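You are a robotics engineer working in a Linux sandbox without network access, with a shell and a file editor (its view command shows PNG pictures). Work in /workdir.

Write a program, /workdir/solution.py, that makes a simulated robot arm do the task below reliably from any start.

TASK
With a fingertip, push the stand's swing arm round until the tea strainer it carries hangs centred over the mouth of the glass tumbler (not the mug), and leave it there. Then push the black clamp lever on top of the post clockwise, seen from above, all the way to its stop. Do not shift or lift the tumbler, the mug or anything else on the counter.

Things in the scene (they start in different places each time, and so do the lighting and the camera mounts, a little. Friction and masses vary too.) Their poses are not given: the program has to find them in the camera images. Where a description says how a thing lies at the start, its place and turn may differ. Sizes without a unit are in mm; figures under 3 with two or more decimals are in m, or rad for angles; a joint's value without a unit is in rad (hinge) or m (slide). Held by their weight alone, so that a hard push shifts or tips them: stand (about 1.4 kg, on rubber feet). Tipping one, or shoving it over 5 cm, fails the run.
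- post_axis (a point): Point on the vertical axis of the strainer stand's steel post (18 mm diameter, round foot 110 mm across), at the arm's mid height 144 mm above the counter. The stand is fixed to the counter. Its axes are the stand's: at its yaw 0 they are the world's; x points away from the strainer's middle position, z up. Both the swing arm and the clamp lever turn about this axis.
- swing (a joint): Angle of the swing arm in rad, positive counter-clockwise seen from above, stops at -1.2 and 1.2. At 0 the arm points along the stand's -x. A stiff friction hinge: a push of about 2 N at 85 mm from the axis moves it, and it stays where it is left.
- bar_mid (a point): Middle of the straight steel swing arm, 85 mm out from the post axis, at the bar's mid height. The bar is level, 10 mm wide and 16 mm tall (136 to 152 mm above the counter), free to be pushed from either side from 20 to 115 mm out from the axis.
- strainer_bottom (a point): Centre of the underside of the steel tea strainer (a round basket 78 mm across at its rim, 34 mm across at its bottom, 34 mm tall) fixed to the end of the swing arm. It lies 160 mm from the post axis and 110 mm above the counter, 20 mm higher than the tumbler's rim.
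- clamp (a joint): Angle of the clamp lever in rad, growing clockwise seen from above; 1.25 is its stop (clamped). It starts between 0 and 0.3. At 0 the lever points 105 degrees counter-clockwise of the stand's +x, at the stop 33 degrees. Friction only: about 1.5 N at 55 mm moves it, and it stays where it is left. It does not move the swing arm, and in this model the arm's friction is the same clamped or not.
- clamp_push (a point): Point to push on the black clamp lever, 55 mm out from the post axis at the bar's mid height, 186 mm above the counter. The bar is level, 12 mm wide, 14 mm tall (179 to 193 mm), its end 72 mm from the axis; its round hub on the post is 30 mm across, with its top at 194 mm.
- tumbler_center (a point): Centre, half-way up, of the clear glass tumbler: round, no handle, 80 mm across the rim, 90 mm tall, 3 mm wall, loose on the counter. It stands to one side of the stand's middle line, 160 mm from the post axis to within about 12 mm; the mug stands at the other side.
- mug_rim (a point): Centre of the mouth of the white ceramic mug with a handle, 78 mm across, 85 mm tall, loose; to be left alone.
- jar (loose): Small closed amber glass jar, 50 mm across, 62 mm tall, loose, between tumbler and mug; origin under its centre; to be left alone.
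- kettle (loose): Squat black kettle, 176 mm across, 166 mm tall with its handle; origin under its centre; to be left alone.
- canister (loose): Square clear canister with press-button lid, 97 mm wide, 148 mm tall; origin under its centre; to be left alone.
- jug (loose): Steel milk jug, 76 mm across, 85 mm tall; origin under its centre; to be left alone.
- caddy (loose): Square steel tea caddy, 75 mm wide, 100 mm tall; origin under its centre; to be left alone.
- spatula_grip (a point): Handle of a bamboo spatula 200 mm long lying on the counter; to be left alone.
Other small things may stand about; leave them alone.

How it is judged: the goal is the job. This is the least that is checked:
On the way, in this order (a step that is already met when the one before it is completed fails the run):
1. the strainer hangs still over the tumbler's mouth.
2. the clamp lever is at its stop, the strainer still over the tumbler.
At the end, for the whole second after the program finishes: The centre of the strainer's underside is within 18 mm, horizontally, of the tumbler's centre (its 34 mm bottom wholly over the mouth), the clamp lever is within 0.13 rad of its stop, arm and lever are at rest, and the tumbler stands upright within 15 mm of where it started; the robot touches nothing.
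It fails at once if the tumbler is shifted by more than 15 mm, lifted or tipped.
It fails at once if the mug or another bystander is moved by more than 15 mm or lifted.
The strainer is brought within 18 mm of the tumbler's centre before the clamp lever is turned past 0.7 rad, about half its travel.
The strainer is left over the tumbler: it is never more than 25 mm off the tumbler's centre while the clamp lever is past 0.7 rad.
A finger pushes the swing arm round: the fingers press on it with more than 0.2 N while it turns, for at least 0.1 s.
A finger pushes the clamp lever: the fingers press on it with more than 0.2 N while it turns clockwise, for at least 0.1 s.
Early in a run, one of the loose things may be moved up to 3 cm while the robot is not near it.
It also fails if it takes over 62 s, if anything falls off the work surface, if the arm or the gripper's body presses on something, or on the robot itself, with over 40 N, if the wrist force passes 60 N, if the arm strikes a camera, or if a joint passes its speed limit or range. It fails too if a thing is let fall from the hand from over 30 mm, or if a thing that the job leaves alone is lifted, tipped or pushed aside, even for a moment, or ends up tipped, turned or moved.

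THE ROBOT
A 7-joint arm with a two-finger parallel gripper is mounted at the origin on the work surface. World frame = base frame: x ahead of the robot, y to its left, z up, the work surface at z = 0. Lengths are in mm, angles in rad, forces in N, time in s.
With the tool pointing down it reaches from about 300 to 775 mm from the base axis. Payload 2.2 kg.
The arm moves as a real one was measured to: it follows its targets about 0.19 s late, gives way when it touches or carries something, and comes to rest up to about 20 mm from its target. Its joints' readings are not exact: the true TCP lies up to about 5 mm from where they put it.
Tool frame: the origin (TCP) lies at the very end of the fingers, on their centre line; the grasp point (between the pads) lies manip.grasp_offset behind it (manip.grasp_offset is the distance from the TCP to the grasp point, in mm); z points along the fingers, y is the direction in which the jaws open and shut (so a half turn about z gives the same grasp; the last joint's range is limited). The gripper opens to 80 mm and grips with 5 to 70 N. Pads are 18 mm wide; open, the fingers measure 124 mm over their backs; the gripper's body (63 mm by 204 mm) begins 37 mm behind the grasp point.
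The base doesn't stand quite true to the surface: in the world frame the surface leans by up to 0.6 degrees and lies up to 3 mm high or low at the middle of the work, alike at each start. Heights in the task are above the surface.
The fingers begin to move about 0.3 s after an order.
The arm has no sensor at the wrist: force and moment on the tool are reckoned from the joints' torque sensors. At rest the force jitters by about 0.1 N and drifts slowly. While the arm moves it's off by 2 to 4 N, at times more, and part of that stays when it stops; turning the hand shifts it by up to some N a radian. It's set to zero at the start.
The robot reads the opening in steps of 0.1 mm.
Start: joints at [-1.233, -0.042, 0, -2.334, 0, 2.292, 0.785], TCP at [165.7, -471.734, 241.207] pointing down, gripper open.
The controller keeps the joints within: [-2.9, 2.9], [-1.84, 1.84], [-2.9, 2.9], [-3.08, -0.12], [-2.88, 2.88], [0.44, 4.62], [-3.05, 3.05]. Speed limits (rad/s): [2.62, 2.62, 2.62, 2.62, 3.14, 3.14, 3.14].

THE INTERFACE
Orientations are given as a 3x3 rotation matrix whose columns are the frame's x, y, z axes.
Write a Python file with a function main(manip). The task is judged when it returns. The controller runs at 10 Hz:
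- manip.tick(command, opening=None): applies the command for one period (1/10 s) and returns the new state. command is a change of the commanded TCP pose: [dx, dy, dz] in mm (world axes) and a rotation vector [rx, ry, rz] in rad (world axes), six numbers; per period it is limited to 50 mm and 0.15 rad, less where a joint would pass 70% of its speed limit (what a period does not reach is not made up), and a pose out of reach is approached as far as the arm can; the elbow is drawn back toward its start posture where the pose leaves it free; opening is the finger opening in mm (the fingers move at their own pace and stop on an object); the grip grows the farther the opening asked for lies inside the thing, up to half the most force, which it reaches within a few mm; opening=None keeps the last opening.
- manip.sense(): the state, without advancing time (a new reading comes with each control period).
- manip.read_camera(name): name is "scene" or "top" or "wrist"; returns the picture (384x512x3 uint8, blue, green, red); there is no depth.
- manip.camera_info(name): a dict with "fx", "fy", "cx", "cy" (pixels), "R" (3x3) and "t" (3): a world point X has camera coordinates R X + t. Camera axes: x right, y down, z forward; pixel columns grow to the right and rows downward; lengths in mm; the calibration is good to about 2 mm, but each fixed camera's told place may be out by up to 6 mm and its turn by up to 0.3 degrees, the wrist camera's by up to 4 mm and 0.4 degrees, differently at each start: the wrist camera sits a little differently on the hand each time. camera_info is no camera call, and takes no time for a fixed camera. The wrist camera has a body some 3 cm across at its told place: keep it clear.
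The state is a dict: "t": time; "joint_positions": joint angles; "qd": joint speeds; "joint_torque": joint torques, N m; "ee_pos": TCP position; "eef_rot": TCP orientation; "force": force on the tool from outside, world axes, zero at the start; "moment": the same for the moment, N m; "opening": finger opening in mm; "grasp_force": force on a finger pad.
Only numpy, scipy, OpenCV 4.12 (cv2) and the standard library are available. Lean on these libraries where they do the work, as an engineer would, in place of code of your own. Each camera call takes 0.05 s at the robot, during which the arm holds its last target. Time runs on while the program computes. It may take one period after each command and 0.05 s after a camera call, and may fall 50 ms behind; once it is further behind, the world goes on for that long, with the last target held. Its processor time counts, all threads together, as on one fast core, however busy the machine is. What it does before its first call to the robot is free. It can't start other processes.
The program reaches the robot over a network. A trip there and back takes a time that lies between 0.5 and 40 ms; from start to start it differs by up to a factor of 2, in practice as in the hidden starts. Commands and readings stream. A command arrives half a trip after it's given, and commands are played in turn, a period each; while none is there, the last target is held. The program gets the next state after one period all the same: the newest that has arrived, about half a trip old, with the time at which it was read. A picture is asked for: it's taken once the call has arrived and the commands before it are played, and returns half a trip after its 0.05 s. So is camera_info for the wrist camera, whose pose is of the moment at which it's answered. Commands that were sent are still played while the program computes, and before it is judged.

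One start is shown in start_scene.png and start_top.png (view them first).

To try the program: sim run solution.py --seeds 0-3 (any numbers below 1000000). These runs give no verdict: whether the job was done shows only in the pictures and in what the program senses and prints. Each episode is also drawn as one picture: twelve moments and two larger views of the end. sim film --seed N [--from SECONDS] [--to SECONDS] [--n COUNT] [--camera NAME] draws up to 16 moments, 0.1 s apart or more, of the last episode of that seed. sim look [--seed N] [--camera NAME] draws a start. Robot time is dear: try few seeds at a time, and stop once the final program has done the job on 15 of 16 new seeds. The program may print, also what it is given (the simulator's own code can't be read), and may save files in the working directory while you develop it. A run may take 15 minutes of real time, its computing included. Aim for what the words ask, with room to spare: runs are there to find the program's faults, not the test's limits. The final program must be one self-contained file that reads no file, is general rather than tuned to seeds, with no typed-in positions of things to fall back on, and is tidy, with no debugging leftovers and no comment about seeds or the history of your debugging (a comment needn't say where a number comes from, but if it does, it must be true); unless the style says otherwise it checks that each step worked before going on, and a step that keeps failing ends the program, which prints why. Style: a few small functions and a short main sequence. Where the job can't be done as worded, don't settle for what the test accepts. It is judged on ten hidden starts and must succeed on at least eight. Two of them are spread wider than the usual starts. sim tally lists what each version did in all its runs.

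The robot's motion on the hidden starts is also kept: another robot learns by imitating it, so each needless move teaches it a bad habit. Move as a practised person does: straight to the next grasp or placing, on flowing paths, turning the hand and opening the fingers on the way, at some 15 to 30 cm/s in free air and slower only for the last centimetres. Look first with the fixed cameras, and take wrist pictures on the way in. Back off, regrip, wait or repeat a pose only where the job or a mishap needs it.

View /workdir/start_scene.png

View /workdir/start_top.png

```bash
cd /workdir; ls -la; sim --help; sim run --help; sim look --help; sim film --help; nproc; python3 -V
```

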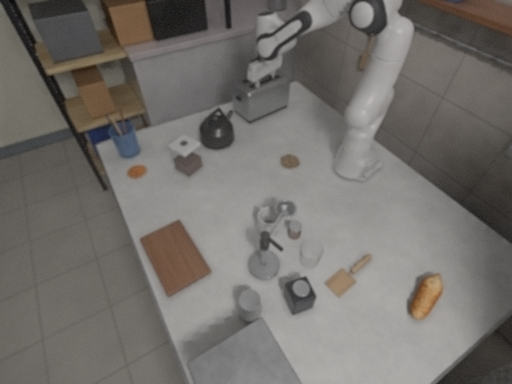

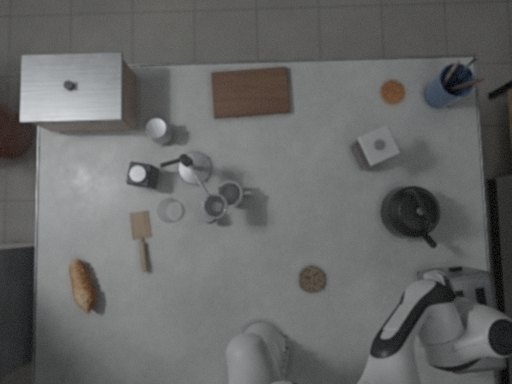

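```text
total 484
drwxr-xr-x  3 agent agent   4096 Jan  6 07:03 .
drwxr-xr-x 23 root  root    4096 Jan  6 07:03 ..
drwxr-xr-x  2 agent agent   4096 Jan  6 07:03 pics
-rw-r--r--  1 agent agent 239178 Jan  1  1970 start_scene.png
-rw-r--r--  1 agent agent 239480 Jan  1  1970 start_top.png
usage: sim [-h] {run,look,film,tally} ...

positional arguments:
  {run,look,film,tally}

options:
  -h, --help            show this help message and exit
usage: sim run [-h] [--seeds SEEDS] [--film] program

positional arguments:
  program

options:
  -h, --help     show this help message and exit
  --seeds SEEDS
  --film
usage: sim look [-h] [--seed SEED] [--camera CAMERA]

options:
  -h, --help       show this help message and exit
  --seed SEED
  --camera CAMERA
usage: sim film [-h] [--seed SEED] [--from START] [--to STOP] [--n N]
                [--camera CAMERA]

options:
  -h, --help       show this help message and exit
  --seed SEED
  --from START
  --to STOP
  --n N
  --camera CAMERA
4
Python 3.13.15
```

```bash
cd /workdir; python3 -c "
import cv2,numpy as np
a=cv2.imread('start_scene.png');b=cv2.imread('start_top.png');print(a.shape)
a=cv2.resize(a[180:330,210:360],None,fx=5,fy=5,interpolation=cv2.INTER_CUBIC);b=cv2.resize(b[110:260,120:270],None,fx=5,fy=5,interpolation=cv2.INTER_CUBIC)
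cv2.imwrite('z.png',np.hstack([a,b]))"; sim look --seed 1; sim look --seed 1 --camera wrist; ls pics; sim tally
```

View /workdir/z.png

```text
(384, 512, 3)
picture: /workdir/pics/look_1.png
picture: /workdir/pics/look_2.png
look_1.png
look_2.png
no runs yet
```

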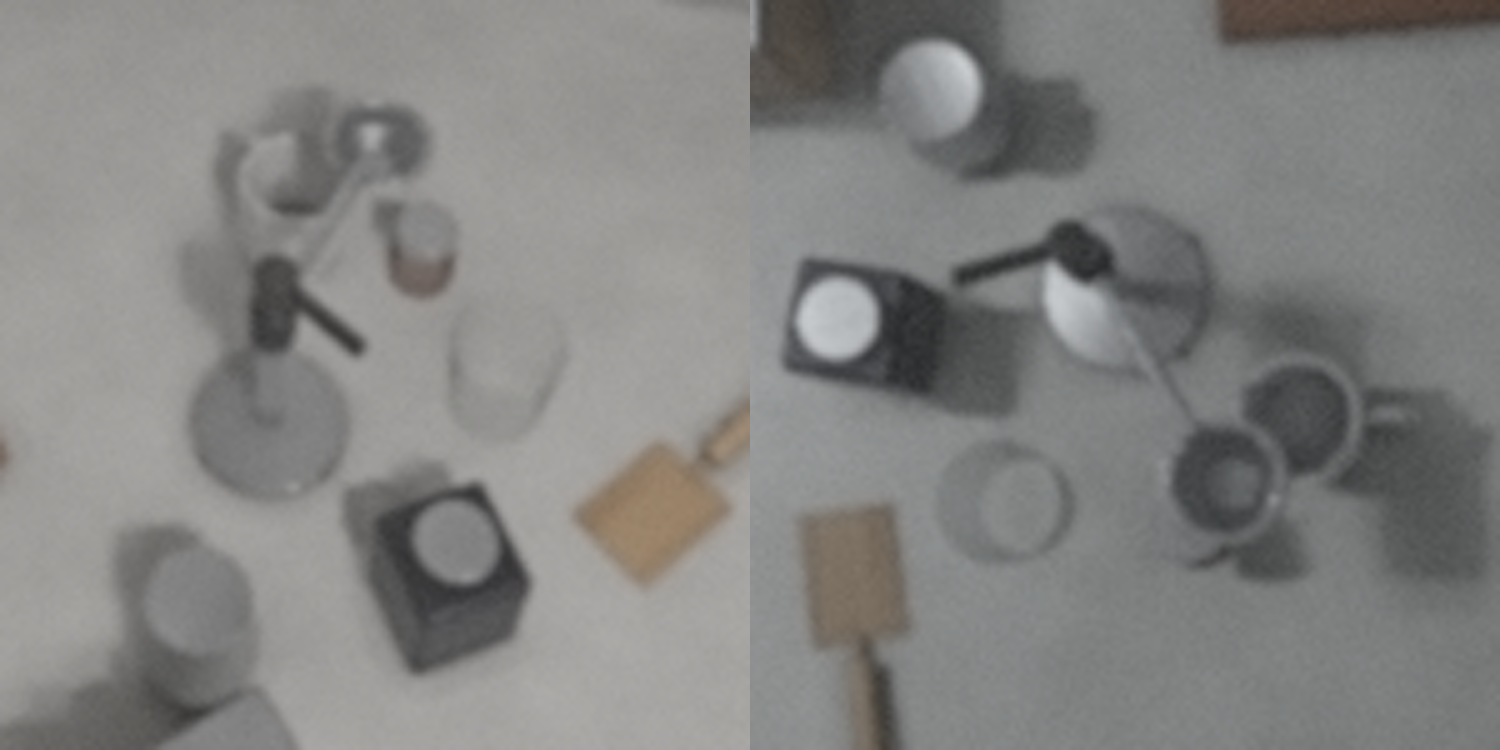

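```bash
cd /workdir; mkdir -p data; cat > grab.py <<'E'
import pickle,time,numpy as np
def main(manip):
    d={}
    for n in ("scene","top","wrist"):
        d[n]=[manip.read_camera(n) for _ in range(3)]; d[n+"_i"]=manip.camera_info(n)
    d['s']=manip.sense()
    print(d['s'],manip.grasp_offset,[d[n+'_i'] for n in ("scene","top","wrist")], [a for a in dir(manip) if a[0]!='_'])
    pickle.dump(d,open('/workdir/data/g_%d.pk'%(time.time()*1000),'wb'))
E
time sim run grab.py --seeds 0-1; ls data pics
```

View /workdir/pics/look_1.png

View /workdir/pics/look_2.png

```text
seed 0: ran (1.94 s)
  peaks (forces smoothed over 0.04 s; joint_speed as a share of its limit): {'wrist_N': 0.05, 'joint_speed': 0.0}
  printed:
    {'t': 0.6333, 'joint_positions': array([-1.23311974e+00, -3.41072614e-02,  8.73622930e-05, -2.33358589e+00,
            2.42393634e-05,  2.29249901e+00,  7.85402358e-01]), 'qd': array([-0.00072592,  0.00012709, -0.00154532, -0.00132262,  0.00021885,
            0.00197289, -0.00153659]), 'joint_torque': array([ -0.11931397, -27.79663748,  -0.18231378,  21.2792708 ,
             0.51863327,   2.45250331,  -0.07403574]), 'ee_pos': array([ 165.54676398, -471.33687857,  237.66932391]), 'eef_rot': array([[ 3.31349913e-01, -9.43505141e-01, -2.29851695e-03],
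           [-9.43482125e-01, -3.31357885e-01,  6.59024477e-03],
           [-6.97956153e-03, -1.50673773e-05, -9.99975642e-01]]), 'force': array([-0.04605704, -0.16642496, -0.08631268]), 'moment': array([-0.01874851, -0.0033064 , -0.00464937]), 'grasp_force': 0.0, 'opening': 80.496} 8.8 [{'fx': 309.7527700529761, 'fy': 309.7527700529761, 'cx': 256.21625888697224, 'cy': 187.609946722397, 'R': array([[-0.8650602 ,  0.50166474,  0.00182895],
           [ 0.38296614,  0.66272497, -0.64353131],
           [-0.32404906, -0.5559929 , -0.7654176 ]]), 't': array([ 424.305744  , -103.01942124, 1406.12079086])}, {'fx': 384.7421529548582, 'fy': 384.7421529548582, 'cx': 258.6328281957383, 'cy': 195.25661365700049, 'R': array([[-0.00735719, -0.99997041,  0.00224618],
           [-0.99407594,  0.0070702 , -0.10845758],
           [ 0.10843849, -0.00303081, -0.99409854]]), 't': array([ -23.07941485,  512.10761722, 1212.77764821])}, {'fx': 308.8199627802026, 'fy': 308.8199627802026, 'cx': 253.28947001148373, 'cy': 193.03970083007692, 'R': array([[-9.43563250e-01, -3.31191862e-01, -5.87194919e-04],
           [-3.06977908e-01,  8.73909652e-01,  3.76890547e-01],
           [-1.24309927e-01,  3.55800325e-01, -9.26257616e-01]]), 't': array([ -2.75172608, 415.40287461, 523.53476537])}] ['Unreachable', 'camera_info', 'grasp_offset', 'read_camera', 'sense', 'tick']
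seed 1: ran (1.92 s)
  peaks (forces smoothed over 0.04 s; joint_speed as a share of its limit): {'wrist_N': 0.05, 'joint_speed': 0.0}
  printed:
    {'t': 0.6167, 'joint_positions': array([-1.23308593e+00, -3.41363078e-02,  1.51655050e-04, -2.33348683e+00,
            3.48047320e-05,  2.29247796e+00,  7.85422669e-01]), 'qd': array([ 9.97988878e-05,  3.62199801e-03,  2.23700896e-03, -3.91066355e-03,
            1.35945114e-03, -3.50525291e-04, -1.49804665e-03]), 'joint_torque': array([ -0.1546328 , -27.80966086,  -0.21001392,  21.34728512,
             0.4589442 ,   2.47336206,  -0.10812079]), 'ee_pos': array([ 165.60682401, -471.35726964,  237.72440316]), 'eef_rot': array([[ 3.31416918e-01, -9.43481704e-01, -2.25826966e-03],
           [-9.43459376e-01, -3.31424611e-01,  6.49092545e-03],
           [-6.87251555e-03, -2.06168204e-05, -9.99976384e-01]]), 'force': array([-0.0307096 , -0.04057619,  0.03244621]), 'moment': array([0.01061292, 0.01010114, 0.00179609]), 'grasp_force': 0.0, 'opening': 80.496} 8.8 [{'fx': 309.7527700529761, 'fy': 309.7527700529761, 'cx': 256.21625888697224, 'cy': 187.609946722397, 'R': array([[-0.85303713,  0.52184913, -0.00106648],
           [ 0.39988786,  0.6523582 , -0.64383109],
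           [-0.33528697, -0.5496383 , -0.7651669 ]]), 't': array([ 417.74244509, -122.63370883, 1371.41116531])}, {'fx': 384.7421529548582, 'fy': 384.7421529548582, 'cx': 258.6328281957383, 'cy': 195.25661365700049, 'R': array([[-2.00583003e-02, -9.99794803e-01, -2.83127370e-03],
           [-9.92828077e-01,  2.02521885e-02, -1.17822996e-01],
           [ 1.17856159e-01,  4.47638986e-04, -9.93030576e-01]]), 't': array([  -1.59657998,  508.48443764, 1230.82422363])}, {'fx': 308.8199627802026, 'fy': 308.8199627802026, 'cx': 253.28947001148373, 'cy': 193.03970083007692, 'R': array([[-9.43563288e-01, -3.31191753e-01, -5.87120946e-04],
           [-3.06977756e-01,  8.73909623e-01,  3.76890739e-01],
           [-1.24310014e-01,  3.55800497e-01, -9.26257538e-01]]), 't': array([ -2.74838414, 415.40387709, 523.53195037])}] ['Unreachable', 'camera_info', 'grasp_offset', 'read_camera', 'sense', 'tick']
2 run
data:
g_1799219043851.pk
g_1799219046749.pk

pics:
look_1.png
look_2.png

real	0m8.922s
user	0m0.036s
sys	0m0.004s
```

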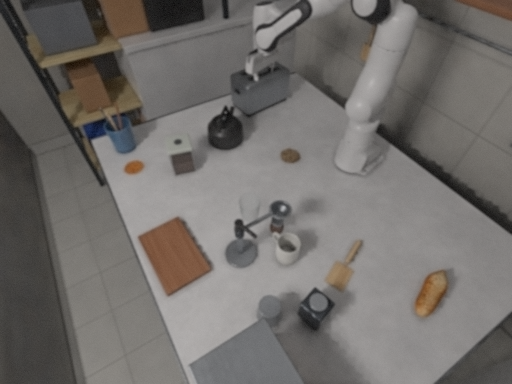

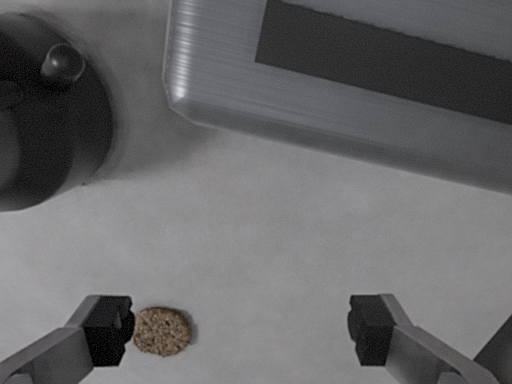

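```bash
cd /workdir; sed -i '/print(/d' grab.py; sim run grab.py --seeds 2-23 | tail -3; cat > ld.py <<'E'
import pickle,glob,cv2,numpy as np
D=[pickle.load(open(f,'rb')) for f in sorted(glob.glob('/workdir/data/g_*.pk'))]
def proj(c,X):
    p=np.asarray(X,float)@c['R'].T+c['t']; return np.stack([c['fx']*p[...,0]/p[...,2]+c['cx'],c['fy']*p[...,1]/p[...,2]+c['cy']],-1)
E
python3 -c "
from ld import *
print(len(D))
for n in ('top','scene'):
  T=[]
  for i,d in enumerate(D):
    u,v=proj(d[n+'_i'],[560,100,80]).astype(int)
    a=np.mean(d[n],0).astype(np.uint8)[v-85:v+85,u-100:u+100]; a=cv2.resize(a,None,fx=2,fy=2,interpolation=cv2.INTER_CUBIC); cv2.putText(a,str(i),(5,20),0,.7,(0,255,255),2);T.append(a)
  for k in range(2): cv2.imwrite(f'z_{n}{k}.png',np.vstack([np.hstack(T[12*k+4*j:12*k+4*j+4]) for j in range(3)]))
for n in ('top','scene','wrist'):
  c=D[0][n+'_i'];print(n,-c['R'].T@c['t'])
s=D[0]['s'];print(s['eef_rot'].T@(-c['R'].T@c['t']-s['ee_pos']), s['eef_rot'].T@c['R'].T)
"
```

View /workdir/z_top0.png

View /workdir/z_top1.png

View /workdir/z_scene0.png

```text
seed 23: ran (1.98 s)
  peaks (forces smoothed over 0.04 s; joint_speed as a share of its limit): {'wrist_N': 0.05, 'joint_speed': 0.0}
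22 run
24
top [ 359.74538652  -12.44513997 1282.15272773]
scene [865.20584508 615.78267759 970.84854686]
wrist [ 190.00673964 -550.20861599  328.36192768]
[ 81.85667911   3.11053418 -91.2023038 ] [[-2.42836931e-04 -9.28826037e-01 -3.70516038e-01]
 [ 9.99999809e-01 -1.50310308e-05 -6.17721364e-04]
 [ 5.68186448e-04 -3.70516117e-01  9.28825863e-01]]
```

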